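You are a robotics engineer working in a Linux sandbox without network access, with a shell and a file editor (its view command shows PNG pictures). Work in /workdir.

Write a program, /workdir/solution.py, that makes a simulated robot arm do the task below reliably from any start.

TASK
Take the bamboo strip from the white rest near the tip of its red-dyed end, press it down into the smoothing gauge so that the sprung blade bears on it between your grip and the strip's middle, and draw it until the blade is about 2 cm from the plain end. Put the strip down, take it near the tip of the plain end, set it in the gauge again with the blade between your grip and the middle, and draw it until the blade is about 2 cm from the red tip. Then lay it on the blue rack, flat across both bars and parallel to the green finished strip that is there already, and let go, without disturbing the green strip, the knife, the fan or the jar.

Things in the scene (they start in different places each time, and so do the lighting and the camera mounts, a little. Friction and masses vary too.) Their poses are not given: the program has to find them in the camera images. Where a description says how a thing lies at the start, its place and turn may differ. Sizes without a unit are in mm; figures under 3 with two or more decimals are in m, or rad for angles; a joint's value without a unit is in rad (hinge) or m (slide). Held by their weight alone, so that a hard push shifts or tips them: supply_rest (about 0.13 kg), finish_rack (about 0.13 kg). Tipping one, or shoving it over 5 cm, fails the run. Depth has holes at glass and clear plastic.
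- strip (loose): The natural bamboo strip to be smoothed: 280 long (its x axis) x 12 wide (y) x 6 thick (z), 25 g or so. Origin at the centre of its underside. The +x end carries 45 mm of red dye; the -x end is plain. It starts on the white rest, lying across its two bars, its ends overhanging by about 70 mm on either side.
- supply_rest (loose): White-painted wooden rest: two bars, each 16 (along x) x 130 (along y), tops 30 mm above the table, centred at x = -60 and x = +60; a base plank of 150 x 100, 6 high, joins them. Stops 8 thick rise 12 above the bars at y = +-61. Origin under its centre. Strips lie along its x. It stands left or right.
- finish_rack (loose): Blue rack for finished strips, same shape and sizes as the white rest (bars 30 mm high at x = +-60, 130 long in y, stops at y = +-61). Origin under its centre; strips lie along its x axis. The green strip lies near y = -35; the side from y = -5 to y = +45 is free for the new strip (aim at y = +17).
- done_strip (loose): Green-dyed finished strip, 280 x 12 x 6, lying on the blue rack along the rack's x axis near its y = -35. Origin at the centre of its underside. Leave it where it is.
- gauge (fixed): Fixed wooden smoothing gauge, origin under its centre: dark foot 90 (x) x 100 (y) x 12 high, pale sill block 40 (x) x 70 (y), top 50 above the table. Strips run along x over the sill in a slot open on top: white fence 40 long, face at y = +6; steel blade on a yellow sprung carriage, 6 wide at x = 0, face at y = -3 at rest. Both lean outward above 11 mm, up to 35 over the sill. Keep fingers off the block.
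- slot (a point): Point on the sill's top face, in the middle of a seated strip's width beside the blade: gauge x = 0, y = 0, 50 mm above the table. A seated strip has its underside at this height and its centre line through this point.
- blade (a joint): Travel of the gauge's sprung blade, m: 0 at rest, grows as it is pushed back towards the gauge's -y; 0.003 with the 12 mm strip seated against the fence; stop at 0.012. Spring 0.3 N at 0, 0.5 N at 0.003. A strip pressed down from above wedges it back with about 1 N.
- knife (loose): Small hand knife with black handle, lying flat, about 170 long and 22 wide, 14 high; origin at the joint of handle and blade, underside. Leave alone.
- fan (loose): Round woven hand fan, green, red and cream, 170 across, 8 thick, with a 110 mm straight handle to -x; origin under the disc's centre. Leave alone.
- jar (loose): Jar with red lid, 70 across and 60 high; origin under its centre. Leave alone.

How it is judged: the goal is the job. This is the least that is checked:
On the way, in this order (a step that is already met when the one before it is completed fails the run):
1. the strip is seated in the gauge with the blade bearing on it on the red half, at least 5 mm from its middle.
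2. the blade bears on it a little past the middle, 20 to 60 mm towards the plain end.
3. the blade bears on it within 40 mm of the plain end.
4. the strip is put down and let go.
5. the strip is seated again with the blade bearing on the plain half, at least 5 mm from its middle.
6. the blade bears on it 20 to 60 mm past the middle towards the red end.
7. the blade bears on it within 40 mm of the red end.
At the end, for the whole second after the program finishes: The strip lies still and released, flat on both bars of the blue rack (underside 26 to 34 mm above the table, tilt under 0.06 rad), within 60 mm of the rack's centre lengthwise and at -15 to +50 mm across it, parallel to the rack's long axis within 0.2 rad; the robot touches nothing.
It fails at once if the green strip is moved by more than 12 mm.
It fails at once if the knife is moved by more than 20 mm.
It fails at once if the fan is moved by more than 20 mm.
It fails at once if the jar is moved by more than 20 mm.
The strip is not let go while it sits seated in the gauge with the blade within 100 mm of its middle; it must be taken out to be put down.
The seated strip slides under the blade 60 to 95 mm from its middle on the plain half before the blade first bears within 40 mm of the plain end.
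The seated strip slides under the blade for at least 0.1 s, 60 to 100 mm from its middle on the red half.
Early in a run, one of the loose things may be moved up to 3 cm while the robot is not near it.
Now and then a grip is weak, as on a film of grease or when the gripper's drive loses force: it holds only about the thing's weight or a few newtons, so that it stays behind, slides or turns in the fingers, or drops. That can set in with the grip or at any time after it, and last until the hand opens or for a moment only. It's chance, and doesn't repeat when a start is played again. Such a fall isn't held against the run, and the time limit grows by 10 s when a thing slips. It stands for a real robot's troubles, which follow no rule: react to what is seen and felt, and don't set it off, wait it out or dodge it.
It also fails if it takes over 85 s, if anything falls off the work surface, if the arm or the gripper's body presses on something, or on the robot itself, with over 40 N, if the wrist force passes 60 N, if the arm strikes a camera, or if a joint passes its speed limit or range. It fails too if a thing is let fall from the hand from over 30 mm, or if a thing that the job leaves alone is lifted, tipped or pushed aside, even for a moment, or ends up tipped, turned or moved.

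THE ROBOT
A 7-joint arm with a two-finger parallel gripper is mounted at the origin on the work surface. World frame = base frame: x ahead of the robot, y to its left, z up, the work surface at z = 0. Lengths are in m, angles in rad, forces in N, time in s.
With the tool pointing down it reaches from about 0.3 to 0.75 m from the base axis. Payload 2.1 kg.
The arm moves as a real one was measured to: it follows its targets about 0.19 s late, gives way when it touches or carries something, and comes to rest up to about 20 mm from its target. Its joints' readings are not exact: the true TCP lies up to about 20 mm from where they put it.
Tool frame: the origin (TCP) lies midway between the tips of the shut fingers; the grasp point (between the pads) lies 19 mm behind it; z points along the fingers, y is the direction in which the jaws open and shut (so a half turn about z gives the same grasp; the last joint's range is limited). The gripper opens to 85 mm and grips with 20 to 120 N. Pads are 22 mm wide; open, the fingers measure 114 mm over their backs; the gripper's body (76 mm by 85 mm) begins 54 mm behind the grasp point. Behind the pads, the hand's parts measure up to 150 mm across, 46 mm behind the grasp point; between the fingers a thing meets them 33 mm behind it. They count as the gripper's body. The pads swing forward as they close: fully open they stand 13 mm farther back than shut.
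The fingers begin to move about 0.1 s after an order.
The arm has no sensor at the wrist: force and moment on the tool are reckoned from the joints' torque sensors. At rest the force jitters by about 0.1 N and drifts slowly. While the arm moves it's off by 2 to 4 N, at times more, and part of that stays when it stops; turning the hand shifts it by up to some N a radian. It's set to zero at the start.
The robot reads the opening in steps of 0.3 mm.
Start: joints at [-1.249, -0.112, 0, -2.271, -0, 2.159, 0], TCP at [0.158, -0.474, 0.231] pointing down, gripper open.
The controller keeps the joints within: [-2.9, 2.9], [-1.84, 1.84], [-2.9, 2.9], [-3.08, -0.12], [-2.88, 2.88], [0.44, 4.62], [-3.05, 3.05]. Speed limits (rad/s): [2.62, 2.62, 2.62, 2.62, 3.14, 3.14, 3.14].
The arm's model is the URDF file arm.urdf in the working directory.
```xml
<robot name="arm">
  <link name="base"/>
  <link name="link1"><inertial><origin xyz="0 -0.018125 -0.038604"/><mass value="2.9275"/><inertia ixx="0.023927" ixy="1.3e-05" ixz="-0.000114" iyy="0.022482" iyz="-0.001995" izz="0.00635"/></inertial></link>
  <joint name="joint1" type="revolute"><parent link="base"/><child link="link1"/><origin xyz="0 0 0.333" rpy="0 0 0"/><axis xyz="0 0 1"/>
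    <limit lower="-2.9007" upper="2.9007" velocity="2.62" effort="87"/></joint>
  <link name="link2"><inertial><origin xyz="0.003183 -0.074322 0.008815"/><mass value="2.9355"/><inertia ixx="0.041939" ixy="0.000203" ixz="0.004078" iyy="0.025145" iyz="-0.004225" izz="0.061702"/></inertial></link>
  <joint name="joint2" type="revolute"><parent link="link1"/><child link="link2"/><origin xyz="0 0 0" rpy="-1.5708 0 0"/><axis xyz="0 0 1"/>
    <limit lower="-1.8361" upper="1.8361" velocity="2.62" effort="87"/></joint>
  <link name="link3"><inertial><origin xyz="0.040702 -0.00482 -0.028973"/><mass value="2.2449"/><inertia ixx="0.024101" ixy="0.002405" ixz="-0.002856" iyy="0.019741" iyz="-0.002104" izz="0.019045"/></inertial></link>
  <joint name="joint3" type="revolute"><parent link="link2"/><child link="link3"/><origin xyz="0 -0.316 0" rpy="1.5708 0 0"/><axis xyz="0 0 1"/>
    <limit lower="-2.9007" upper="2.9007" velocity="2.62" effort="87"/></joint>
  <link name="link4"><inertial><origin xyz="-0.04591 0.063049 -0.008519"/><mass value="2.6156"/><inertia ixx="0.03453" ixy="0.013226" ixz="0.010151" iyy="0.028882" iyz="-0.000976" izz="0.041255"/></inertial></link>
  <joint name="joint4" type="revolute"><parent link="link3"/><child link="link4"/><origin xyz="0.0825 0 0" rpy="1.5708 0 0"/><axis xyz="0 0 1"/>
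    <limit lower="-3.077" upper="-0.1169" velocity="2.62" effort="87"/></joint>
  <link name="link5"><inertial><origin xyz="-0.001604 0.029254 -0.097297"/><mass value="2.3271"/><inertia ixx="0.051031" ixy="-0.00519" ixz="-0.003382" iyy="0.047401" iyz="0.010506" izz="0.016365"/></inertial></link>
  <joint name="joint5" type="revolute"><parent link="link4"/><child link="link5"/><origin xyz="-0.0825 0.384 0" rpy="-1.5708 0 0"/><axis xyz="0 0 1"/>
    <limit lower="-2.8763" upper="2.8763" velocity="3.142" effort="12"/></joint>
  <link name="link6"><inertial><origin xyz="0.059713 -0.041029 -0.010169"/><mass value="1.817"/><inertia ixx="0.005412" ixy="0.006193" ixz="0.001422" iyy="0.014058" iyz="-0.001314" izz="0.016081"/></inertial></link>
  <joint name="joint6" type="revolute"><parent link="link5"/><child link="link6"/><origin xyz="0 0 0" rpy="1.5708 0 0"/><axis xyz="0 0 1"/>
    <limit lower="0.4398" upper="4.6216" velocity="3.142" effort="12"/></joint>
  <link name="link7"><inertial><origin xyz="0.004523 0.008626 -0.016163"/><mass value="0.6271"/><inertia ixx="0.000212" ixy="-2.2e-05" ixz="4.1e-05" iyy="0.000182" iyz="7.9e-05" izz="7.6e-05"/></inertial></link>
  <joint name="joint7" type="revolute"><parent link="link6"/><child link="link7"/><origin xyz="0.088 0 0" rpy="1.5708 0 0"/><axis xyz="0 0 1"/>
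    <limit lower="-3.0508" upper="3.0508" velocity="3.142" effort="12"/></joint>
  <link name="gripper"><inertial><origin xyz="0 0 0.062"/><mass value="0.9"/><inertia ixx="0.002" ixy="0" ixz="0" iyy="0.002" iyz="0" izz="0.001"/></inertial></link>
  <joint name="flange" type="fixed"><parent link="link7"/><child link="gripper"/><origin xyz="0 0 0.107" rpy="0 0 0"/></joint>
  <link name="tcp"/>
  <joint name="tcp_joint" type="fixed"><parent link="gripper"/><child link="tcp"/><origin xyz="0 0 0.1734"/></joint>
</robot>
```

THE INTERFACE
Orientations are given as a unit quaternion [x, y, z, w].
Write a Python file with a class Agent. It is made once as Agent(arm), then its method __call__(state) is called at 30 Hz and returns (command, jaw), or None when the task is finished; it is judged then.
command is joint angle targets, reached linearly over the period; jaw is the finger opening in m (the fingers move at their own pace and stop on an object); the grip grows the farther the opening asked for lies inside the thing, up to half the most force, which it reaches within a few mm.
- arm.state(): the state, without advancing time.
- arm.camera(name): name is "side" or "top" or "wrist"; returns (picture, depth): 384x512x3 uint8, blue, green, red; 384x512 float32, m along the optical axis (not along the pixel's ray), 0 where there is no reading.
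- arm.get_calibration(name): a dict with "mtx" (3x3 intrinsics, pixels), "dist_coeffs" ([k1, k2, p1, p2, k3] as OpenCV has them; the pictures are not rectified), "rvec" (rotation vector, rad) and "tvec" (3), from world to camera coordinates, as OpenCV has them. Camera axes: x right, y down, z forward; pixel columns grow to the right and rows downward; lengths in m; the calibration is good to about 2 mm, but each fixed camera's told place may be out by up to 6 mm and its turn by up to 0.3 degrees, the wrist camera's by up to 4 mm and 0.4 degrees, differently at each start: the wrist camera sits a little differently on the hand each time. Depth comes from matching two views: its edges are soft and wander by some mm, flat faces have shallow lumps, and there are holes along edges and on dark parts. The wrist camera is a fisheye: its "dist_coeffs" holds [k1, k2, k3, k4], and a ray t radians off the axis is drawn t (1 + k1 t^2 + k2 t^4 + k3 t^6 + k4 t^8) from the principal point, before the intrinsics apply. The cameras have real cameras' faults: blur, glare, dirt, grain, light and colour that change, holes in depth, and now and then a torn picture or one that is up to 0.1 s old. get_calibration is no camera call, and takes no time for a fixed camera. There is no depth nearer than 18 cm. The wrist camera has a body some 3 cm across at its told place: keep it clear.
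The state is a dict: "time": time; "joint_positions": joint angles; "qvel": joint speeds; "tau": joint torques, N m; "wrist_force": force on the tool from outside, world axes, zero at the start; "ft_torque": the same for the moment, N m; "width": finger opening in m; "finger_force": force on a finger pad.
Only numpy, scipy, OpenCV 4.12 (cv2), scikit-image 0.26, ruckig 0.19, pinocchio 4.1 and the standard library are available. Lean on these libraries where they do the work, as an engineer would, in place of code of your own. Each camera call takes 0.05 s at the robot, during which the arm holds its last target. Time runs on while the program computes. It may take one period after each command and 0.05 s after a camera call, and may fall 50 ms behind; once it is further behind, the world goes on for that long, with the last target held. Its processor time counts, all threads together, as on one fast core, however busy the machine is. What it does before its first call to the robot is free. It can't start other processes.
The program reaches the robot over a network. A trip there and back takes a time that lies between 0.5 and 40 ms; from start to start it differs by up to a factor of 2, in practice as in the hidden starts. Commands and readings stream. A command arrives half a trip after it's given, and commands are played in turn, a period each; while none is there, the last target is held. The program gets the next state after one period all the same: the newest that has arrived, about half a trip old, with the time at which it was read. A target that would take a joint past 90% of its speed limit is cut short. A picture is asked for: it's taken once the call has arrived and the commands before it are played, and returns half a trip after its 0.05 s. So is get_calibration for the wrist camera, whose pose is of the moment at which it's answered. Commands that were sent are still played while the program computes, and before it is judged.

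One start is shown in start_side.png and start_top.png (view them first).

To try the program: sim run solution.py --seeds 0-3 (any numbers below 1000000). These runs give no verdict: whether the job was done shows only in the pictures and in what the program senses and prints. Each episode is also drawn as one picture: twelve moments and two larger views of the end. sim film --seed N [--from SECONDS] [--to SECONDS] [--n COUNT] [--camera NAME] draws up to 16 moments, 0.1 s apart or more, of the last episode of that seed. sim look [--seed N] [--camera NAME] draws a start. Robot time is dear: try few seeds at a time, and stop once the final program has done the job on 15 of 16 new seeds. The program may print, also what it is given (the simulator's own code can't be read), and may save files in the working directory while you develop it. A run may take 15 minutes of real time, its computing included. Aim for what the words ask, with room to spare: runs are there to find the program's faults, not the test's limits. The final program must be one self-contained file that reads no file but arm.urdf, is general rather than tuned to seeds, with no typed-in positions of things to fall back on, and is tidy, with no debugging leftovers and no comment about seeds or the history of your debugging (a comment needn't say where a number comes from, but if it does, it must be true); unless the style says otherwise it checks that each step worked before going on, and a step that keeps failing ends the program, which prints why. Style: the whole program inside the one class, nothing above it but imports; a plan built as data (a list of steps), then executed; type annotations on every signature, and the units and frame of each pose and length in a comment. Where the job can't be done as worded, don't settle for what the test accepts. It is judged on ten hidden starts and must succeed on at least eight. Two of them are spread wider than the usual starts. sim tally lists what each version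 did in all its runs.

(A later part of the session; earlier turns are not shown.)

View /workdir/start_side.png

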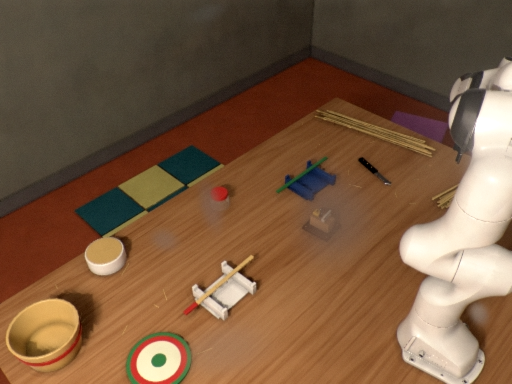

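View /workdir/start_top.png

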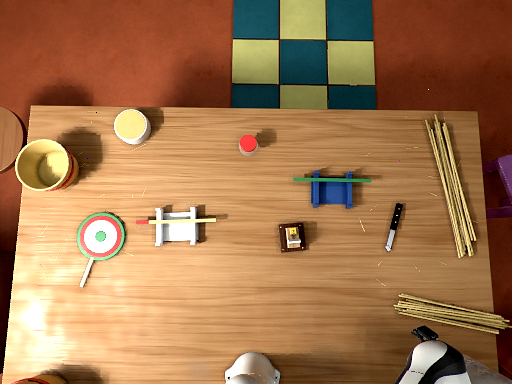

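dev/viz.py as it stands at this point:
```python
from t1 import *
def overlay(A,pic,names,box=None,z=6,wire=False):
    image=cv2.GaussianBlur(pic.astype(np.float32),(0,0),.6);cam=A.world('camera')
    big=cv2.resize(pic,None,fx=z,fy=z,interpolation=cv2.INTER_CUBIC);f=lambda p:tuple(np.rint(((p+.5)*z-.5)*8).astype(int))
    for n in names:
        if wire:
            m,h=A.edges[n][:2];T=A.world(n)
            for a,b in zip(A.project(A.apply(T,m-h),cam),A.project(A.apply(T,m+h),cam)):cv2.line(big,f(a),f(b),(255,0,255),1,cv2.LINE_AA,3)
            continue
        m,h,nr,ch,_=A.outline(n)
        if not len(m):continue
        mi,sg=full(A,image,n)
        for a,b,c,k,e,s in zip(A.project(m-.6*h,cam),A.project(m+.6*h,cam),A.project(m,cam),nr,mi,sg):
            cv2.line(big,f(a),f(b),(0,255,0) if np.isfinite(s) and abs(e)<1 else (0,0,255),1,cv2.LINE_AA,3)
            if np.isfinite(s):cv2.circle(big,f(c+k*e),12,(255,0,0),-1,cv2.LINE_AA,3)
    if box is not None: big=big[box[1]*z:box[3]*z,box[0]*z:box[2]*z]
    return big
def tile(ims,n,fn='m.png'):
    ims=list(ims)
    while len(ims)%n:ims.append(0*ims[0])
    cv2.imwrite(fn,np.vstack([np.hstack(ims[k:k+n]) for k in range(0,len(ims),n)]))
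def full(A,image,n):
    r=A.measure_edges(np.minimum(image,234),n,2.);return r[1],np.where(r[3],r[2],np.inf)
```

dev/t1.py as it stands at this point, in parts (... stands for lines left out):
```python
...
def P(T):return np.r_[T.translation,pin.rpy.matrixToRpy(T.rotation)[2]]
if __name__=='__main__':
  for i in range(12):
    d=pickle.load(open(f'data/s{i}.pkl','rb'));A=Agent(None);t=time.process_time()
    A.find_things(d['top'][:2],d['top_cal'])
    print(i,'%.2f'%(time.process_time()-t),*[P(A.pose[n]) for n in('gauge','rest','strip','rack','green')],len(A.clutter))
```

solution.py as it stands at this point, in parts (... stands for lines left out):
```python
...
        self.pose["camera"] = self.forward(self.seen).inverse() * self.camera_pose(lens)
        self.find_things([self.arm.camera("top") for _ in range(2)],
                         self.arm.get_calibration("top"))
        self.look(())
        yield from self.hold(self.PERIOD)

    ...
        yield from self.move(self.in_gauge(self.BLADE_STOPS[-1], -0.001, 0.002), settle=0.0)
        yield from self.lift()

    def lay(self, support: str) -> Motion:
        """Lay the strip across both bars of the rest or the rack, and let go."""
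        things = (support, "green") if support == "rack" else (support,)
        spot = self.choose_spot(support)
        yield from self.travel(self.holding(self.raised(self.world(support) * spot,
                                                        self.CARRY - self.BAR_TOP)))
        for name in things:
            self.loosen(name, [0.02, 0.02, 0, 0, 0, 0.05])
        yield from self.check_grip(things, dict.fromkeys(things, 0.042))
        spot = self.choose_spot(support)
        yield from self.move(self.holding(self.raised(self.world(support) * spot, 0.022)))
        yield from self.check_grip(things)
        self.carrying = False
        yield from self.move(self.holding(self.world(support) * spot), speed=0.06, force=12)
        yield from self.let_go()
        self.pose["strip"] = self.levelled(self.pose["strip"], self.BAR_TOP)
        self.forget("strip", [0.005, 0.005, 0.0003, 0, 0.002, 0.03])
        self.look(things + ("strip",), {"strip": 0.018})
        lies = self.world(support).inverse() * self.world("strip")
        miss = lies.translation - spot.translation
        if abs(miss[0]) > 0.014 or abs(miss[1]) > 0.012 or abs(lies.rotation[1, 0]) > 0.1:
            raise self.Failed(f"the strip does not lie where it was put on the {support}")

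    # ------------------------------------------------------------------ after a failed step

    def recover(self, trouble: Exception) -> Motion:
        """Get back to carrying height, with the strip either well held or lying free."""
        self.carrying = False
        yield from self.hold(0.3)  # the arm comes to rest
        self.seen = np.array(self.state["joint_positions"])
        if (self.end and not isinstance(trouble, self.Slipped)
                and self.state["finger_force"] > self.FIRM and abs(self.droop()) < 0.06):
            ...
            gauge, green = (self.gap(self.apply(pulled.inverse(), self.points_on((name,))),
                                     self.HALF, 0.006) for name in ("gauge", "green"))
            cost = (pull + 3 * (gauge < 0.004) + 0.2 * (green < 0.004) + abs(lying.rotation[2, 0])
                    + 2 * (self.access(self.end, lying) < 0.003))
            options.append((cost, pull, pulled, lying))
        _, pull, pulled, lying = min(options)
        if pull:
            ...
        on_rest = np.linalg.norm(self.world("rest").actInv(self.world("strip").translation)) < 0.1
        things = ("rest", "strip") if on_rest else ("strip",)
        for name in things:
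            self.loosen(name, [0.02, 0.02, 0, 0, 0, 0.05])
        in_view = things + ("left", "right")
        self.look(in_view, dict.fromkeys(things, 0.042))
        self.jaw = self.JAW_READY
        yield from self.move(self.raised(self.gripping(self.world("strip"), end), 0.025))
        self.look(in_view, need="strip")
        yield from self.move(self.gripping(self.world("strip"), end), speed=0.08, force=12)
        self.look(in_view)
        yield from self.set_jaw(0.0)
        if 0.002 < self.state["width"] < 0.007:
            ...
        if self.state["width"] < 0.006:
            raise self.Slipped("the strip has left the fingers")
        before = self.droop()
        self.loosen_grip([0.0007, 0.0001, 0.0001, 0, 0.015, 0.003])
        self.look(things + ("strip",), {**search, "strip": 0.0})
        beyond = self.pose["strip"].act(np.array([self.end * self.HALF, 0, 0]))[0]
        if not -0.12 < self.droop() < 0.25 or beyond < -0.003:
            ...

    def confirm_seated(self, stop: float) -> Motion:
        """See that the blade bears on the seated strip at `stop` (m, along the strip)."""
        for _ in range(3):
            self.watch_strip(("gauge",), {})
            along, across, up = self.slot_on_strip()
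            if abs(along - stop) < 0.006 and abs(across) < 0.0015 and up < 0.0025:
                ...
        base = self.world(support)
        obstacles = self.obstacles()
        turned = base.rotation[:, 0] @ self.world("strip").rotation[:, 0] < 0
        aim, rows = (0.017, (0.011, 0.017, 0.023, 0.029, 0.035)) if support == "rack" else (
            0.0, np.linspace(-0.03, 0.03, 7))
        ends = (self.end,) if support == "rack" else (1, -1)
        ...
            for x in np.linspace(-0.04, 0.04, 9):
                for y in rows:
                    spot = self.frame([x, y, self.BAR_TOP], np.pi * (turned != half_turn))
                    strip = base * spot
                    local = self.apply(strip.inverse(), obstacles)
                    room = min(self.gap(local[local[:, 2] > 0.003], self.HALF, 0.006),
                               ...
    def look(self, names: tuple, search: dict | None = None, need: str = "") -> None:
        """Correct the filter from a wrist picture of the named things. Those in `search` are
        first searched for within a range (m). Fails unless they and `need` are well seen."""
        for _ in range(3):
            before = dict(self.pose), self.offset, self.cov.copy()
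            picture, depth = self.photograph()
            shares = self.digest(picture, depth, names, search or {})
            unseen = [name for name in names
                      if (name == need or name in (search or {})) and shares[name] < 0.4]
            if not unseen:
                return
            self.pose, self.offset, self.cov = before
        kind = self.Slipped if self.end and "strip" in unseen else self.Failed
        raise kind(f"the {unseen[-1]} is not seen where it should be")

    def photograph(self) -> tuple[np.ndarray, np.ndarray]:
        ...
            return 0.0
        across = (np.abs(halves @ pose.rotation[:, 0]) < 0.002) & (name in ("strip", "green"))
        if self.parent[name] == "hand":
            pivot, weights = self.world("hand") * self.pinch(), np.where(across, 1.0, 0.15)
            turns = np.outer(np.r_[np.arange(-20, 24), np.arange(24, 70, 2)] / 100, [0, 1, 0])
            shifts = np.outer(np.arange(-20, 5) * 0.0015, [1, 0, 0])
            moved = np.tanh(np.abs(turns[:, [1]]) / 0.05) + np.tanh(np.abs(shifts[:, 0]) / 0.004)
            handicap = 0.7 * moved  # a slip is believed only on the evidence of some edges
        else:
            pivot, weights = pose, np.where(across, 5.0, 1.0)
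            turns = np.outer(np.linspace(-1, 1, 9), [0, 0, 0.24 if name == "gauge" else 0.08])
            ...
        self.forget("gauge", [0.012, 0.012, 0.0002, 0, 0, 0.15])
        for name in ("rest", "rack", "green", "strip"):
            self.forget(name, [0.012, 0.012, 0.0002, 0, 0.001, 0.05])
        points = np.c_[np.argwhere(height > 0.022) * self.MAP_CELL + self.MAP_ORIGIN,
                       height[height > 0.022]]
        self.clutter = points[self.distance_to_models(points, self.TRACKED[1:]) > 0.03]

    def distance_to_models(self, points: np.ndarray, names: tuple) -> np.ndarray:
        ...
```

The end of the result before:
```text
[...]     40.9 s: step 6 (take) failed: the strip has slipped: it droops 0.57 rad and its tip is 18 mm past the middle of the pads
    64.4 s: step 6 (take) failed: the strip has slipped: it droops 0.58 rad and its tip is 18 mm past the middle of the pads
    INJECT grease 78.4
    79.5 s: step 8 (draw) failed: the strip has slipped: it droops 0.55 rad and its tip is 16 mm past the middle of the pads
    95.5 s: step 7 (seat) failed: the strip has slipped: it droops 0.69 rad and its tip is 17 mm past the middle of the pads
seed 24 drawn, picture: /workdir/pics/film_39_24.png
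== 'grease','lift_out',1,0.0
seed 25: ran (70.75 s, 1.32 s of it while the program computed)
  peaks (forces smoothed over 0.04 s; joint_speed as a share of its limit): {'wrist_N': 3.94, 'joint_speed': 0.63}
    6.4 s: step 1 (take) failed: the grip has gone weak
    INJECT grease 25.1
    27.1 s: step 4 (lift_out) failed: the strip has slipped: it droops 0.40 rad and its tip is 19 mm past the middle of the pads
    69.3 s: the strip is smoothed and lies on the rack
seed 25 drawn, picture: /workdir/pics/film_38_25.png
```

```bash
cd /workdir; python3 dev/rep.py 24 | sed -n '16,30p;$p'| cut -c1-200;python3 dev/rep.py 24 4 18 22 >/dev/null; cp m.png m2.png; python3 dev/rep.py 23 26 27 28 29 | sed -n '26,50p' | cut -c1-170; python3 dev/rep.py 21 | tail -1;  python3 dev/rep.py 25 | tail -1; python3 dev/rep.py 23 26 29 >/dev/null;python3 -c "
import cv2,numpy as np;cv2.imwrite('m.png',np.hstack([cv2.imread('m2.png'),cv2.imread('m.png')]))"
```

View /workdir/m.png

View /workdir/pics/film_37_23.png

```text
15  26.5 take     cpu0.26 re0.83 st0.83 le1.00 ri0.83 | err 0.8 3.7 | cam [ 1.5 -2.   0.7] strip [ 538.8  -76.7   30.1 1445.9]
16  28.1 take     cpu0.02 re0.87 st0.67 le1.00 ri0.83 | err 0.9 3.5 | cam [ 1.3 -2.   0.5] strip [ 539.2  -77.3   30.1 1442.6]
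17  29.1 take     cpu0.02 re0.93 st0.64 le1.00 ri1.00 | err 1.2 1.0 | cam [ 1.2 -2.1  0.4] strip [ 539.2  -77.7   30.1 1441.9]
18  30.6 take     cpu0.09 st0.67 | err 1.3 2.6 | tip 18.1 y 0.8 z -5.7 droop 0.544 yaw -0.005
19  36.5 take     cpu0.26 re0.79 st0.78 le1.00 ri0.83 | err 0.8 3.0 | cam [ 1.3 -2.1  0.4] strip [ 538.2  -78.5   30.8 1447. ]
20  38.3 take     cpu0.02 re0.88 st0.69 le1.00 ri0.83 | err 1.3 3.2 | cam [ 1.3 -2.1  0.3] strip [ 538.5  -78.4   30.8 1443.9]
21  39.4 take     cpu0.02 re0.88 st0.58 le1.00 ri1.00 | err 1.0 2.2 | cam [ 1.2 -2.1  0.3] strip [ 538.5  -78.6   30.8 1443.1]
22  40.9 take     cpu0.07 st0.78 | err 0.9 1.7 | tip 18.3 y 0.8 z -5.5 droop 0.542 yaw -0.006
23  48.2 take     cpu0.22 re1.00 st0.93 le0.83 ri1.00 | err 1.1 2.7 | cam [ 1.3 -2.1  0.4] strip [ 540.3  -78.8   30.9 1451.2]
24  49.5 take     cpu0.02 re0.90 st0.92 le1.00 ri1.00 | err 1.0 2.2 | cam [ 1.3 -2.1  0.4] strip [ 540.4  -78.7   30.9 1449.6]
25  50.8 take     cpu0.04 re0.93 st0.96 le1.00 ri1.00 | err 1.3 2.0 | cam [ 1.3 -2.1  0.5] strip [ 540.4  -78.7   31.  1449.2]
26  52.4 take     cpu0.09 st0.94 | err 0.9 1.2 | tip 19.3 y 0.0 z -4.1 droop 0.002 yaw -0.000
27  53.1 lay      cpu0.20 re1.00 st0.94 | err 0.9 2.1 | tip 19.2 y -0.0 z -4.0 droop 0.003 yaw -0.001
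28  54.3 lay      cpu0.05 re0.94 st0.93 | err 1.2 0.8 | tip 19.2 y -0.1 z -4.0 droop 0.002 yaw -0.001
29  56.7 lay      cpu0.05 re1.00 st0.80 | err 1.0 2.6 | cam [ 1.3 -2.1  0.4] strip [ 541.   -77.9   30.  1439.6]
[(0.4, 'take'), (7.7, 'seat'), (12.0, 'draw'), (16.7, 'lift_out'), (18.1, 'lay'), (23.8, 'take'), (30.6, 'recover'), (31.0, 'set_down'), (33.7, 'take'), (33.7, 'find_strip'), (35.1, 'FIND'), (40.9, 'r
25  42.6 lift_out cpu0.07 st0.88 | err 0.8 1.5 | tip 20.5 y 0.3 z -4.0 droop 0.006 yaw 0.000
26  44.7 lay      cpu0.27 ra0.21 gr0.71 st1.00 | err 0.8 1.8 | tip 20.0 y 0.2 z -5.8 droop 0.384 yaw 0.003
27  44.7 lay      cpu0.23 ra0.21 gr0.58 st1.00 | err 0.8 1.8 | tip 19.8 y 0.2 z -5.1 droop 0.385 yaw 0.002
28  44.7 lay      cpu0.23 ra0.21 gr0.71 st1.00 | err 0.8 1.9 | tip 20.0 y 0.2 z -5.9 droop 0.384 yaw 0.003
29  46.0 recover  cpu0.04 st0.79 | err 0.2 1.2 | tip 19.9 y 0.2 z -4.8 droop 0.384 yaw 0.002
30  53.5 take     cpu0.13 st0.96 le0.83 ri0.83 | err 0.2 1.2 | cam [2.2 0.9 4.4] strip [ 568.5  287.2   27.1 1516.9]
31  54.8 take     cpu0.02 st0.91 le0.83 ri0.83 | err 0.8 1.6 | cam [2.2 0.9 4.4] strip [ 568.6  287.    26.9 1517.4]
32  56.0 take     cpu0.02 st0.94 le0.83 ri0.83 | err 1.3 0.7 | cam [2.2 0.9 4.4] strip [ 568.6  286.8   26.6 1517.3]
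33  57.5 take     cpu0.08 st0.88 | err 1.3 3.4 | tip 20.8 y -0.1 z -2.8 droop -0.001 yaw 0.001
34  58.0 lay      cpu0.21 ra0.33 gr0.36 st0.84 | err 0.8 3.0 | tip 20.8 y -0.0 z -2.4 droop -0.002 yaw 0.001
35  58.0 lay      cpu0.31 ra0.36 gr0.40 st0.83 | err 0.8 3.0 | tip 20.8 y -0.0 z -2.4 droop -0.002 yaw 0.001
36  58.0 lay      cpu0.30 ra0.29 gr0.38 st0.86 | err 0.8 3.0 | tip 20.8 y -0.0 z -2.5 droop -0.002 yaw 0.001
37  59.3 recover  cpu0.09 st0.86 | err 0.4 2.4 | tip 20.8 y -0.0 z -2.6 droop -0.002 yaw 0.001
38  59.8 lay      cpu0.23 ra0.41 gr0.40 st0.84 | err 0.6 1.7 | tip 20.8 y -0.0 z -2.3 droop -0.003 yaw 0.001
39  60.9 lay      cpu0.06 ra0.31 gr0.21 st0.89 | err 0.3 2.1 | tip 20.8 y 0.1 z -2.1 droop -0.004 yaw 0.002
40  63.3 lay      cpu0.11 ra0.22 gr0.26 st0.92 | err 0.2 2.2 | cam [2.2 0.9 4.4] strip [ 543.7  273.3   30.  1395.8]
[(0.3, 'take'), (7.8, 'seat'), (12.0, 'draw'), (16.6, 'lift_out'), (18.1, 'lay'), (23.9, 'take'), (30.8, 'seat'), (36.3, 'draw'), (41.2, 'lift_out'), (42.6, 'take'), (42.
[(0.4, 'take'), (8.7, 'seat'), (12.8, 'draw'), (17.6, 'lift_out'), (19.0, 'lay'), (24.8, 'take'), (32.0, 'seat'), (32.8, 'recover'), (33.1, 'set_down'), (36.8, 'take'), (36.8, 'find_strip'), (38.0, 'FIND'), (45.4, 'lay'), (58.7, 'seat'), (62.9, 'draw'), (67.6, 'lift_out'), (69.0, 'take'), (69.0, 'lay')]
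[(0.5, 'take'), (6.4, 'recover'), (6.7, 'set_down'), (8.7, 'take'), (8.7, 'find_strip'), (9.8, 'FIND'), (14.9, 'seat'), (19.7, 'draw'), (25.0, 'lift_out'), (27.1, 'recover'), (27.5, 'set_down'), (31.8, 'take'), (31.8, 'find_strip'), (33.1, 'FIND'), (38.2, 'lay'), (51.5, 'seat'), (56.4, 'draw'), (61.2, 'lift_out'), (62.6, 'take'), (62.6, 'lay')]
```

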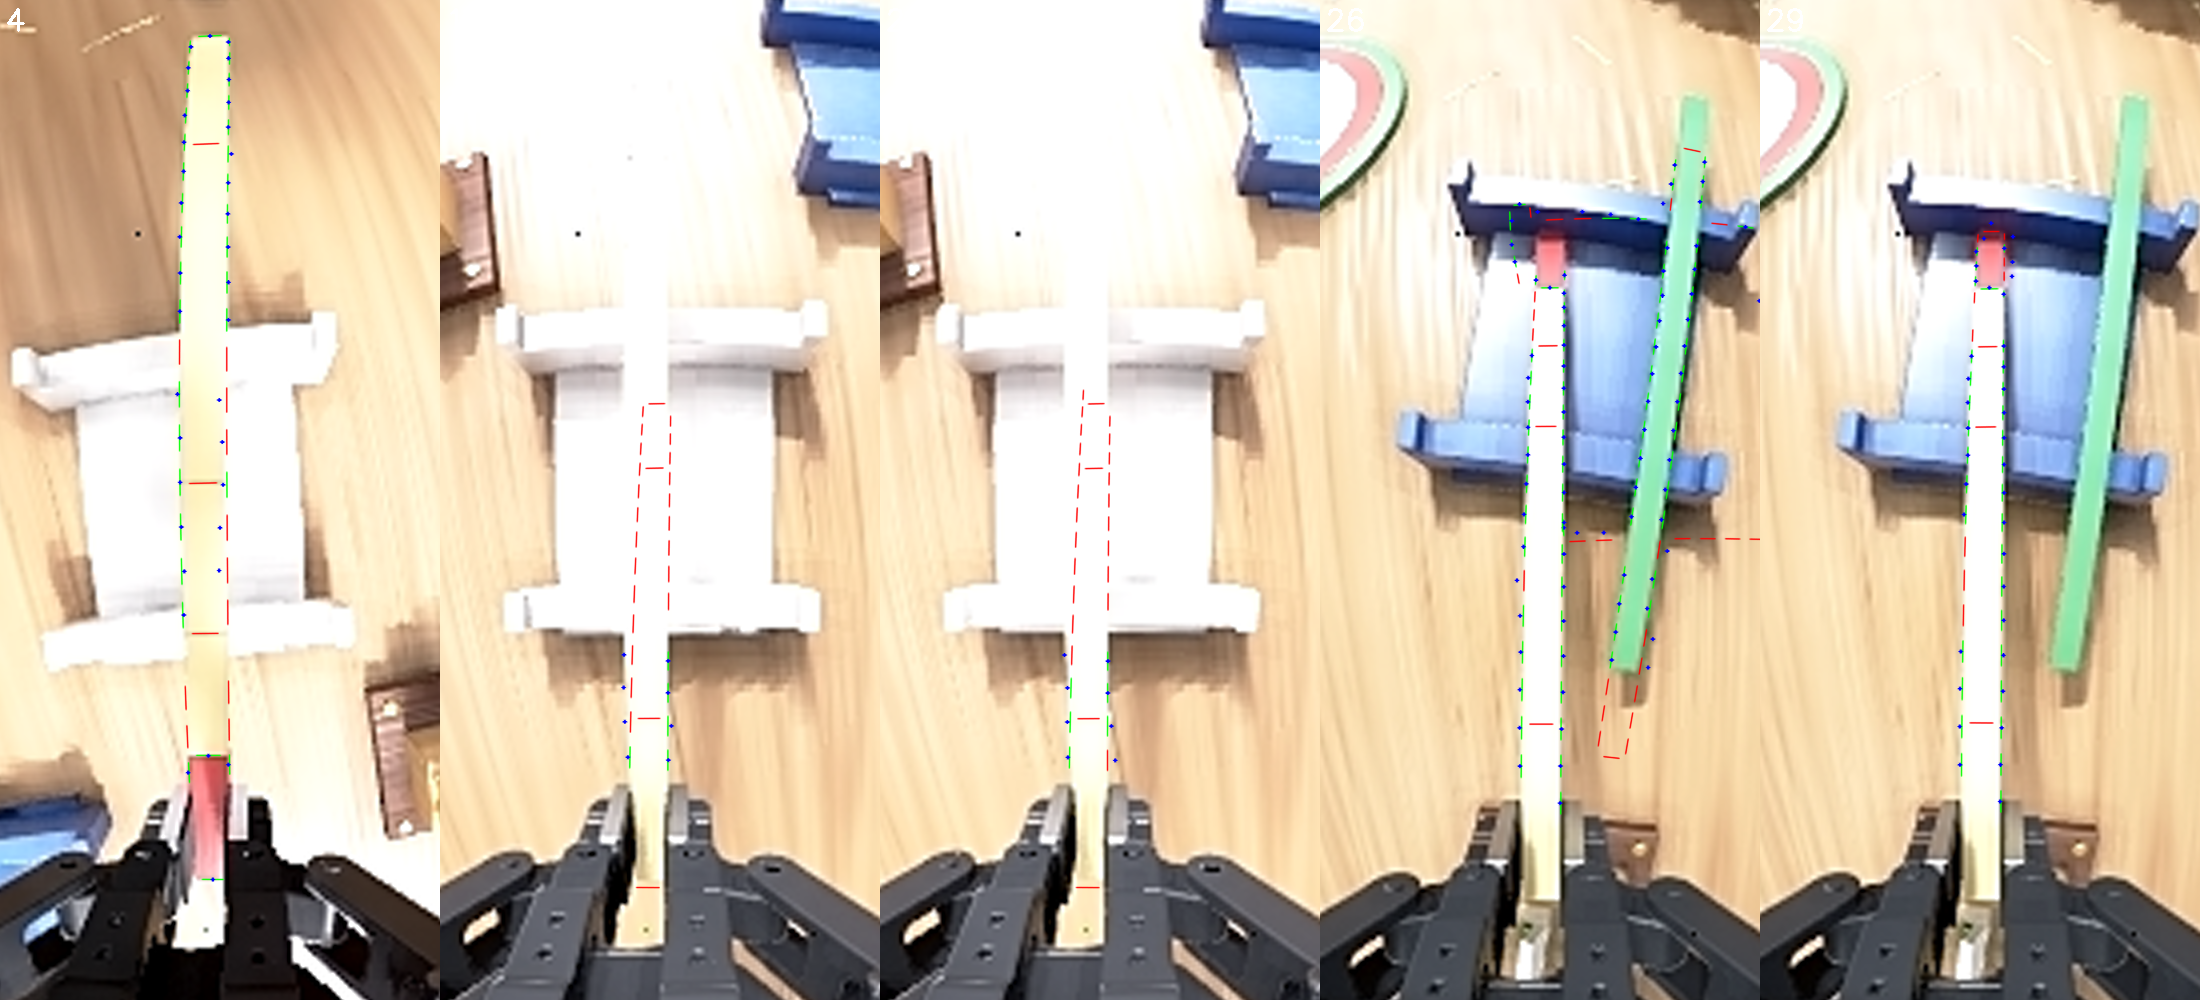

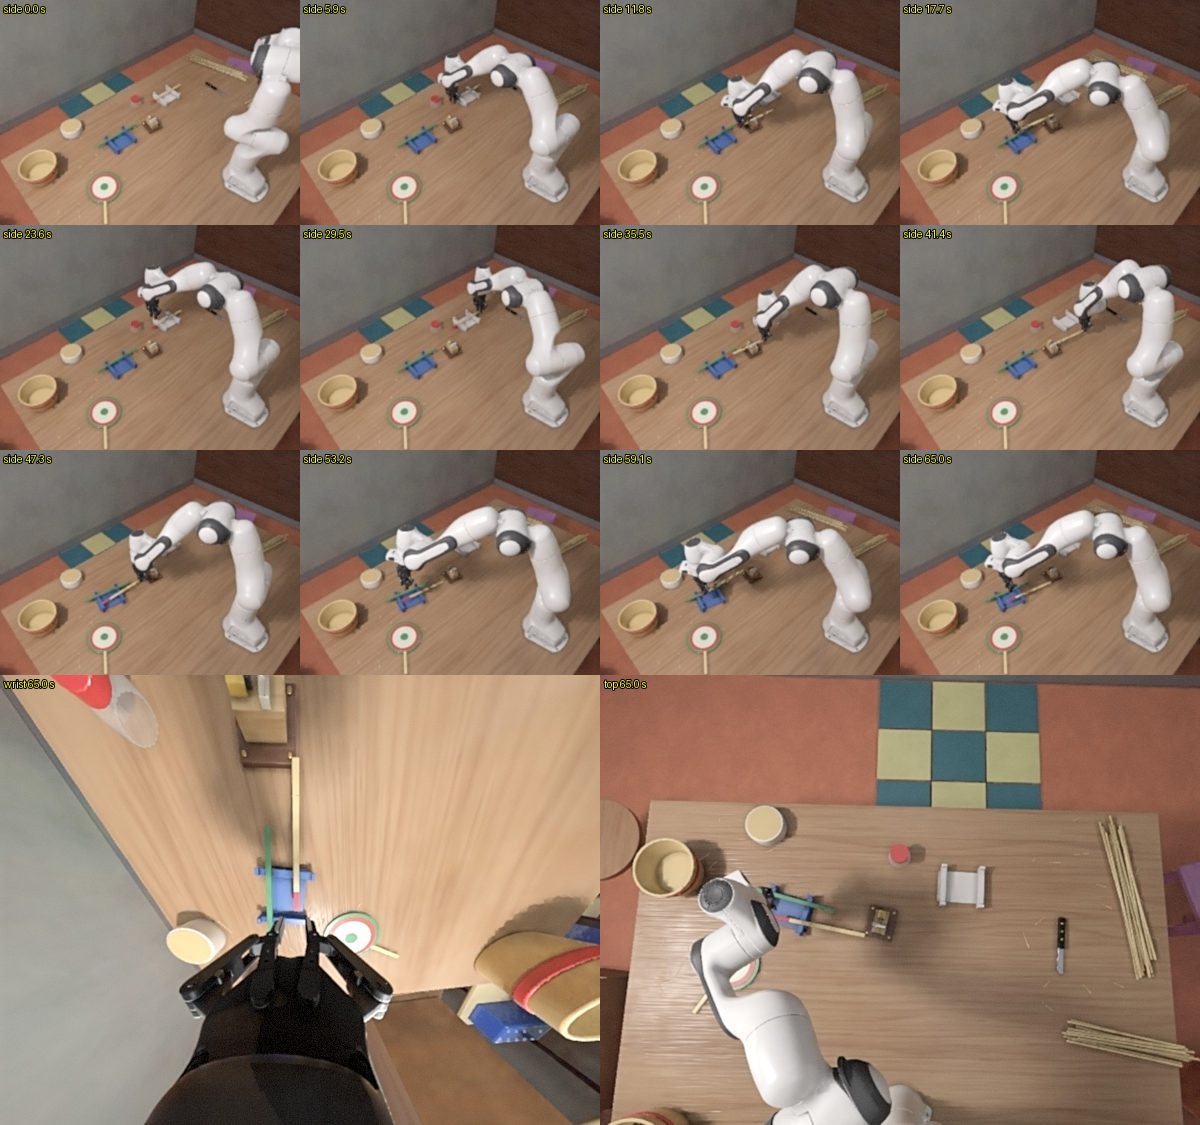

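```bash
cd /workdir; python3 - <<'E'
exec(open('dev/ed.py').read())
rep("np.where(across, 1.0, 0.15)","np.where(across, 1.0, 0.03)")
rep('''            handicap = 0.7 * moved  # a slip is believed only on the evidence of some edges
''','''            tip = pose.act(np.array([-self.end * self.HALF, 0, 0]))
            tip_heights = [pivot.act(pin.exp3(turn) @ pivot.actInv(tip))[2] for turn in turns]
            # A slip is believed only on the evidence of some edges, and not through the table.
            handicap = 0.7 * moved + 9 * (np.array(tip_heights)[:, None] < -0.012)
''')
rep('''            unseen = [name for name in names
                      if (name == need or name in (search or {})) and shares[name] < 0.4]
''','''            unseen = [name for name in need if shares[name] < 0.45]
''')
between("    def look(","        for _ in range(3):\n            before",'''    def look(self, names: tuple, search: dict, need: tuple) -> None:
        """Correct the filter from a wrist picture of the named things. Those in `search` are
        first searched for within a range (m). Fails unless those in `need` are well seen."""
''')
rep("names, search or {})\n            unseen","names, search)\n            unseen")
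rep('''        kind = self.Slipped if self.end and "strip" in unseen else self.Failed
        raise kind(f"the {unseen[-1]} is not''','''        raise self.Failed(f"the {unseen[0]} is not''')
rep("self.look(())","self.look((), {}, ())")
rep('''self.look(things + ("strip",), {"strip": 0.018})''','''self.look(things + ("strip",), {"strip": 0.018}, (support, "strip")[support == "table":])''')
rep("self.look(in_view, dict.fromkeys(things, 0.042))",'self.look(in_view, dict.fromkeys(things, 0.042), ("strip",))')
rep('self.look(in_view, need="strip")','self.look(in_view, {}, ("strip",))')
rep('self.look(in_view)','self.look(in_view, {}, ())')
rep('''{**search, "strip": 0.0})''','''{**search, "strip": 0.0}, things[:1])''')
rep("0, 0.015, 0.003])","0, 0.012, 0.003])")
rep('''                    + 2 * (self.access(self.end, lying) < 0.003))''','''                    + 2 * (self.access(self.end, lying) < 0.003)
                    + 0.1 * (self.access(-self.end, lying) < 0.01))''')
between("    def lay(","    # ------------------------------------------------------------------ after",'''    def lay(self, support: str) -> Motion:
        """Lay the strip across both bars of the rest or the rack, and let go. If one of its ends
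        could not be gripped again on the rest, it goes on the table beside the gauge instead."""
        spot = self.choose_spot(support)
        if support == "rest" and min(self.access(end, self.world("rest") * spot)
                                     for end in (1, -1)) < 0:
            support = "gauge"
            spot = self.choose_spot(support)
        things = (support, "green") if support == "rack" else (support,)
        yield from self.travel(self.holding(self.levelled(self.world(support) * spot, self.CARRY)))
        search = dict.fromkeys(things, 0.042)
        if support != "gauge":
            for name in things:
                self.loosen(name, self.NUDGE)
        yield from self.check_grip(things, search)
        spot = self.choose_spot(support)
        yield from self.move(self.holding(self.raised(self.world(support) * spot, 0.022)))
        yield from self.check_grip(things)
        self.carrying = False
        yield from self.move(self.holding(self.world(support) * spot), speed=0.06, force=12)
        yield from self.let_go()
        self.pose["strip"] = self.levelled(self.pose["strip"], self.BAR_TOP * (support != "gauge"))
        self.forget("strip", [0.005, 0.005, 0.0003, 0, 0.002, 0.03])
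        self.look(things + ("strip",), {"strip": 0.018}, (support, "strip"))
        lies = self.world(support).inverse() * self.world("strip")
        miss = lies.translation - spot.translation
        if abs(miss[0]) > 0.014 or abs(miss[1]) > 0.012 or abs(lies.rotation[1, 0]) > 0.1:
            raise self.Failed("the strip does not lie where it was put")

''')
rep("self.loosen(name, [0.02, 0.02, 0, 0, 0, 0.05])","self.loosen(name, self.NUDGE)")
rep('''    REACH = ''','''    NUDGE = [0.02, 0.02, 0, 0, 0, 0.05]  # how far a loose thing may have been moved (m, rad)
    REACH = ''')
between('''        aim, rows = (0.017''','''                    strip = base * spot''','''        aim, rows, z = {  # the best y, the ys to try and the underside's z (support's frame, m)
            "rack": (0.017, np.linspace(0.011, 0.035, 5), self.BAR_TOP),
            "rest": (0.0, np.linspace(-0.03, 0.03, 7), self.BAR_TOP),
            "gauge": (0.0, (-0.16, -0.12, -0.09, 0.09, 0.12, 0.16), self.TIP_BELOW + 0.003),
        }[support]
        ends = (self.end,) if support == "rack" else (1, -1)
        options = []
        for half_turn in (False, True):
            for x in np.linspace(-0.04, 0.04, 9):
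                for y in rows:
                    spot = self.frame([x, y, z], np.pi * (turned != half_turn))
''')
rep('''        points = np.c_[np.argwhere(height > 0.022) * self.MAP_CELL + self.MAP_ORIGIN,
                       height[height > 0.022]]
''','''        # Flat things show only in the smoothed map, and black ones leave holes in it.
        grey = colour @ self.LUMA
        low = (cv2.blur(height, (5, 5)) > 0.0065) | (grey < 0.2 * np.median(grey))
        taken = low | (height > 0.022)
        points = np.c_[np.argwhere(taken) * self.MAP_CELL + self.MAP_ORIGIN,
                       np.where(height > 0.022, height, 0.014)[taken]]
''')
rep("low = (cv2.blur","flat = (cv2.blur");rep("taken = low |","taken = flat |")
save()
E
sed -i 's/s.look(())/s.look((),{},())/' dev/touch.py
cat > dev/snap2.py <<'E'
import pickle,time
class Agent:
    def __init__(s, arm): s.arm=arm
    def __call__(s, st):
        d={'top':[s.arm.camera('top') for _ in range(2)],'top_cal':s.arm.get_calibration('top'),'side':[s.arm.camera('side') for _ in range(2)],'side_cal':s.arm.get_calibration('side')}
        fn='data/x%d.pkl'%(time.time()*1e4%1e9);pickle.dump(d,open(fn,'wb'));print('LOG',fn)
E
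sim run dev/snap2.py --seeds 30-65 | python3 -c "
import sys,re,os
for l in sys.stdin:
    m=re.match(r'seed (\d+):',l)
    if m:s=m[1]
    m=re.search(r'LOG (\S+)',l)
    if m:os.replace(m[1],f'data/s{s}.pkl')"
cat > dev/t5.py <<'E'
from viz import *
ims=[]
for i in list(range(12))+list(range(30,66)):
    d=pickle.load(open(f'data/s{i}.pkl','rb'));A=Agent(None);B=Agent(None)
    try:A.find_things(d['top'][:2],d['top_cal'])
    except A.Failed as e:print(i,e);continue
    try:
        B.find_things(d['side'][:2],d['side_cal']);o=[int(1e3*np.linalg.norm((A.pose[n].inverse()*B.pose[n]).act(np.array([.05,0,0]))-[.05,0,0])) for n in('gauge','strip','rack')]
    except A.Failed as e:o='side fails'
    print(i,*[P(A.pose[n])[[0,1,3]] for n in('gauge','rest','strip','rack')],'acc %.0f %.0f'%(A.access(1)*1e3,A.access(-1)*1e3),len(A.clutter),o)
    if i<30:continue
    im=cv2.resize(d['top'][0][0],None,fx=1,fy=1).copy();c=d['top_cal'];pr=lambda p:cv2.projectPoints(np.array(p,float),c['rvec'],c['tvec'],c['mtx'],c['dist_coeffs'])[0][:,0].astype(int)
    for u in pr(A.clutter):im[min(u[1],383),min(max(u[0],0),511)]=(255,0,255)
    for n in('gauge','rack','strip'):
        a,b=pr(A.apply(A.pose[n],np.array([[0,0,.02],[.08,0,.02]])));cv2.line(im,tuple(a),tuple(b),(255,255,0),1)
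    im=im[125:285,110:430].copy();cv2.putText(im,str(i),(3,14),0,.5,(0,0,0),2);ims.append(im)
tile(ims,6)
E
OMP_NUM_THREADS=1 python3 dev/t5.py;  OMP_NUM_THREADS=1 python3 dev/bench.py 0 1 2 8 11 13 23 24 25
```

View /workdir/m.png

```text
0 [0.464 0.084 1.309] [ 0.58  -0.132  1.636] [ 0.572 -0.144  1.636] [0.608 0.216 1.374] acc 28 50 2040 [271, 12, 26]
1 [0.552 0.068 1.636] [ 0.6   -0.284  1.374] [ 0.608 -0.28   1.374] [0.684 0.196 1.571] acc 44 34 2117 side fails
2 [0.464 0.02  1.505] [ 0.632 -0.076  1.505] [ 0.636 -0.068  1.636] [0.512 0.228 1.44 ] acc 39 23 2245 [491, 5, 12]
3 [0.492 0.012 1.636] [ 0.676 -0.252  1.505] [ 0.664 -0.256  1.44 ] [0.576 0.224 1.571] acc 31 40 2200 side fails
4 [ 0.452 -0.076  1.178] [ 0.616 -0.236  1.44 ] [ 0.592 -0.224  1.505] [0.668 0.056 1.571] acc 45 26 2054 [560, 4, 16]
5 [0.42  0.128 1.309] [0.544 0.08  1.309] [0.528 0.092 1.309] [ 0.596 -0.208  1.44 ] acc 46 32 2205 [6, 5, 5]
6 [ 0.584 -0.104  1.505] [0.564 0.236 1.636] [0.548 0.248 1.571] [ 0.636 -0.256  1.702] acc 47 23 2097 [246, 8, 31]
7 [ 0.436 -0.04   1.505] [ 0.54  -0.224  1.636] [ 0.536 -0.224  1.767] [0.6   0.264 1.505] acc 32 30 2200 [554, 7, 16]
8 [ 0.424 -0.024  1.636] [0.536 0.132 1.505] [0.52  0.128 1.44 ] [ 0.708 -0.116  1.44 ] acc 30 10 2335 [617, 13, 18]
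9 [ 0.556 -0.068  1.767] [0.564 0.16  1.767] [0.536 0.164 1.702] [ 0.664 -0.268  1.44 ] acc 44 27 2372 side fails
10 [0.524 0.048 1.505] [ 0.64  -0.072  1.702] [ 0.624 -0.068  1.636] [0.664 0.172 1.505] acc 12 30 2272 [431, 4, 17]
11 [0.44  0.1   1.309] [0.516 0.28  1.505] [0.536 0.28  1.571] [ 0.584 -0.28   1.571] acc 36 35 2321 side fails
30 [0.488 0.036 1.636] [0.54  0.26  1.702] [0.54  0.256 1.702] [ 0.708 -0.092  1.636] acc 35 43 2020 side fails
31 [ 0.476 -0.16   1.636] [ 0.664 -0.24   1.309] [ 0.664 -0.252  1.309] [0.524 0.264 1.767] acc 27 51 2008 side fails
32 [ 0.484 -0.044  1.505] [0.6   0.148 1.636] [0.604 0.16  1.636] [ 0.688 -0.192  1.571] acc 51 27 2121 side fails
33 [0.516 0.072 1.374] [ 0.68  -0.104  1.702] [ 0.704 -0.104  1.767] [0.656 0.212 1.374] acc 29 30 2165 [17, 8, 17]
34 [0.472 0.148 1.505] [0.604 0.28  1.702] [0.588 0.276 1.767] [ 0.568 -0.14   1.636] acc 34 37 2085 [381, 5, 11]
35 [ 0.432 -0.116  1.767] [0.496 0.048 1.571] [0.528 0.048 1.44 ] [ 0.664 -0.204  1.44 ] acc 35 16 2131 side fails
36 [ 0.56  -0.008  1.505] [ 0.56  -0.208  1.571] [ 0.572 -0.204  1.505] [0.6   0.22  1.505] acc 35 31 2137 [454, 24, 8]
37 [ 0.568 -0.004  1.505] [ 0.664 -0.172  1.309] [ 0.652 -0.18   1.244] [0.676 0.224 1.636] acc 25 46 2233 side fails
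38 [ 0.44  -0.028  1.636] [0.624 0.264 1.767] [0.628 0.272 1.767] [ 0.544 -0.196  1.374] acc 46 32 2298 [15, 3, 12]
39 [0.428 0.04  1.309] [0.604 0.24  1.505] [0.616 0.236 1.505] [ 0.528 -0.108  1.636] acc 36 42 2103 [12, 5, 8]
40 [ 0.436 -0.028  1.505] [0.66  0.096 1.374] [0.68  0.08  1.374] [ 0.604 -0.236  1.44 ] acc 27 4 2398 side fails
41 [0.432 0.008 1.833] [0.576 0.108 1.636] [0.572 0.112 1.702] [ 0.656 -0.264  1.702] acc 39 31 2166 side fails
42 [0.472 0.072 1.636] [ 0.592 -0.24   1.636] [ 0.592 -0.232  1.636] [0.552 0.264 1.702] acc 47 31 2261 side fails
43 [ 0.456 -0.152  1.767] [ 0.604 -0.216  1.374] [ 0.608 -0.224  1.374] [0.508 0.18  1.702] acc 32 46 2149 side fails
44 [0.472 0.024 1.833] [ 0.628 -0.256  1.505] [ 0.616 -0.248  1.571] [0.564 0.252 1.571] acc 43 28 2041 side fails
45 [ 0.44  -0.02   1.767] [0.616 0.104 1.374] [0.592 0.108 1.44 ] [ 0.508 -0.232  1.702] acc 36 36 2242 [383, 14, 20]
46 [ 0.432 -0.132  1.636] [ 0.556 -0.236  1.702] [ 0.544 -0.248  1.571] [0.616 0.08  1.571] acc 21 43 2286 [634, 3, 10]
47 [0.484 0.004 1.178] [ 0.604 -0.14   1.898] [ 0.596 -0.132  1.833] [0.664 0.108 1.702] acc 4 25 2190 [480, 12, 16]
48 [ 0.432 -0.1    1.636] [0.604 0.08  1.44 ] [0.62  0.08  1.505] [ 0.652 -0.236  1.374] acc 37 34 2168 side fails
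49 [ 0.476 -0.048  1.636] [ 0.64  -0.2    1.767] [ 0.616 -0.204  1.702] [0.564 0.12  1.636] acc 36 36 2004 [18, 3, 11]
50 [ 0.58  -0.004  1.833] [ 0.544 -0.196  1.702] [ 0.564 -0.204  1.702] [0.564 0.24  1.505] acc 28 50 2599 [13, 14, 17]
51 [ 0.564 -0.12   1.374] [0.56  0.072 1.505] [0.568 0.084 1.505] [ 0.7   -0.092  1.636] acc 51 27 2208 [597, 16, 8]
52 [0.448 0.036 1.113] [ 0.516 -0.212  1.374] [ 0.492 -0.216  1.374] [0.612 0.172 1.571] acc 30 48 2104 side fails
53 [0.836 0.396 0.196] [0.588 0.212 1.767] [0.6   0.22  1.833] [ 0.704 -0.096  1.505] acc 40 30 2096 [97, 4, 3]
54 [0.424 0.056 1.636] [0.608 0.28  1.505] [0.596 0.28  1.571] [ 0.592 -0.076  1.636] acc 35 35 2230 [7, 12, 20]
55 [0.472 0.012 1.309] [0.524 0.18  1.898] [0.544 0.184 1.963] [ 0.668 -0.088  1.571] acc 32 39 2261 [315, 14, 3]
56 [ 0.472 -0.02   1.636] [ 0.648 -0.168  1.571] [ 0.632 -0.18   1.505] [0.648 0.148 1.636] acc 24 48 2135 side fails
57 [ 0.52  -0.084  1.636] [0.524 0.204 1.636] [0.52  0.212 1.571] [ 0.628 -0.228  1.571] acc 43 27 2162 [543, 8, 8]
58 [ 0.544 -0.016  1.44 ] [0.664 0.136 1.505] [0.672 0.136 1.505] [ 0.668 -0.216  1.505] acc 40 37 2185 side fails
59 [0.424 0.112 1.505] [0.604 0.096 1.702] [0.592 0.096 1.702] [ 0.656 -0.22   1.636] acc 41 37 2231 side fails
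60 [0.428 0.016 1.833] [ 0.608 -0.064  1.898] [ 0.604 -0.06   1.898] [0.556 0.272 1.374] acc 44 34 2100 [586, 25, 22]
61 [0.416 0.14  1.636] [0.616 0.216 1.767] [0.628 0.228 1.702] [ 0.624 -0.1    1.636] acc 45 26 2425 side fails
62 [0.44  0.096 1.505] [0.64  0.084 1.44 ] [0.656 0.084 1.505] [ 0.6   -0.22   1.374] acc 37 34 2283 side fails
63 [0.448 0.056 1.505] [ 0.592 -0.18   1.44 ] [ 0.6   -0.188  1.44 ] [0.572 0.156 1.571] acc 32 46 2387 [539, 15, 16]
64 [0.472 0.104 1.505] [0.616 0.144 1.702] [0.596 0.132 1.702] [ 0.572 -0.188  1.571] acc 30 42 2266 [16, 11, 12]
65 [ 0.468 -0.12   1.505] [0.524 0.124 1.244] [0.532 0.12  1.244] [ 0.7   -0.128  1.374] acc 38 40 2082 side fails
0 held 42 missed droop 8 slide 5 | free 6 missed 0 | minshare 0.80
   22/109 22/107 22/103 22/103 22/79 22/85 22/77 22/77 22/101 22/106 22/105 20/1 20/2 20/2 20/-14 19/-18 19/-18 19/-10 19/220 -6/145 -6/129
   []
1 held 40 missed droop 1 slide 0 | free 4 missed 0 | minshare 0.93
   20/3 20/3 20/3 20/-14 20/-16 20/-26 20/-28 20/-1 20/-0 20/-1 20/7 20/7 20/7 20/-7 20/-14 20/-14 20/-14 20/8 20/8 20/7
   []
2 held 44 missed droop 0 slide 0 | free 6 missed 0 | minshare 0.74
   20/10 20/9 20/8 20/-12 20/-9 20/-14 20/-15 20/4 20/4 20/3 20/10 21/151 20/9 20/11 20/11 20/-15 20/-14 20/-11 20/-12 20/4 20/2 20/1
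   []
8 held 42 missed droop 2 slide 1 | free 4 missed 0 | minshare 0.79
   20/7 20/9 20/7 20/-11 20/-13 20/-17 20/-27 20/5 20/5 20/4 20/4 19/4 19/1 19/-17 19/-26 19/-39 19/-55 19/-67 19/-54 20/2 20/-3
   []
11 held 40 missed droop 1 slide 0 | free 4 missed 0 | minshare 0.82
   20/5 19/7 19/6 19/-14 19/-18 19/-30 19/-36 19/4 19/2 19/2 19/8 20/2 20/1 19/-18 19/-20 19/-27 19/-30 20/-5 19/3 19/5
   []
13 held 40 missed droop 1 slide 0 | free 4 missed 0 | minshare 0.83
   20/6 19/5 19/4 19/-17 19/-12 19/-18 19/-20 19/-1 20/-0 20/-1 20/9 21/9 21/7 21/-12 21/-10 21/-18 21/-14 21/9 21/9 21/9
   []
23 held 58 missed droop 4 slide 4 | free 6 missed 0 | minshare 0.79
   20/8 20/8 20/5 20/-10 20/-17 20/-18 20/-18 20/3 20/4 20/3 21/6 20/9 20/9 20/-10 20/-18 20/-20 20/-16 20/6 20/394 20/395 20/393 20/396 21/-1 21/-2 21/-4 21/-5 21/-6 21/-6 21/-6
   []
24 held 42 missed droop 11 slide 5 | free 12 missed 2 | minshare 0.67
   20/0 20/2 20/3 20/-11 20/-19 20/-21 20/-22 20/-1 20/2 20/2 20/1 21/3 19/2 19/3 19/2 20/-1 21/1 21/2 21/-1 21/-9 21/-25
   ['look 15 perturbed miss [6. 9. 0.] share 0.52', 'look 30 perturbed miss [  2. -19.  -0.] share 0.64']
25 held 44 missed droop 2 slide 0 | free 8 missed 0 | minshare 0.86
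   20/2 20/5 20/5 20/-10 20/-16 20/-16 20/-18 20/208 19/398 20/20 20/20 20/18 21/4 21/1 21/-0 21/-15 21/-24 21/-30 21/-32 21/4 21/-2 21/3
   []
```

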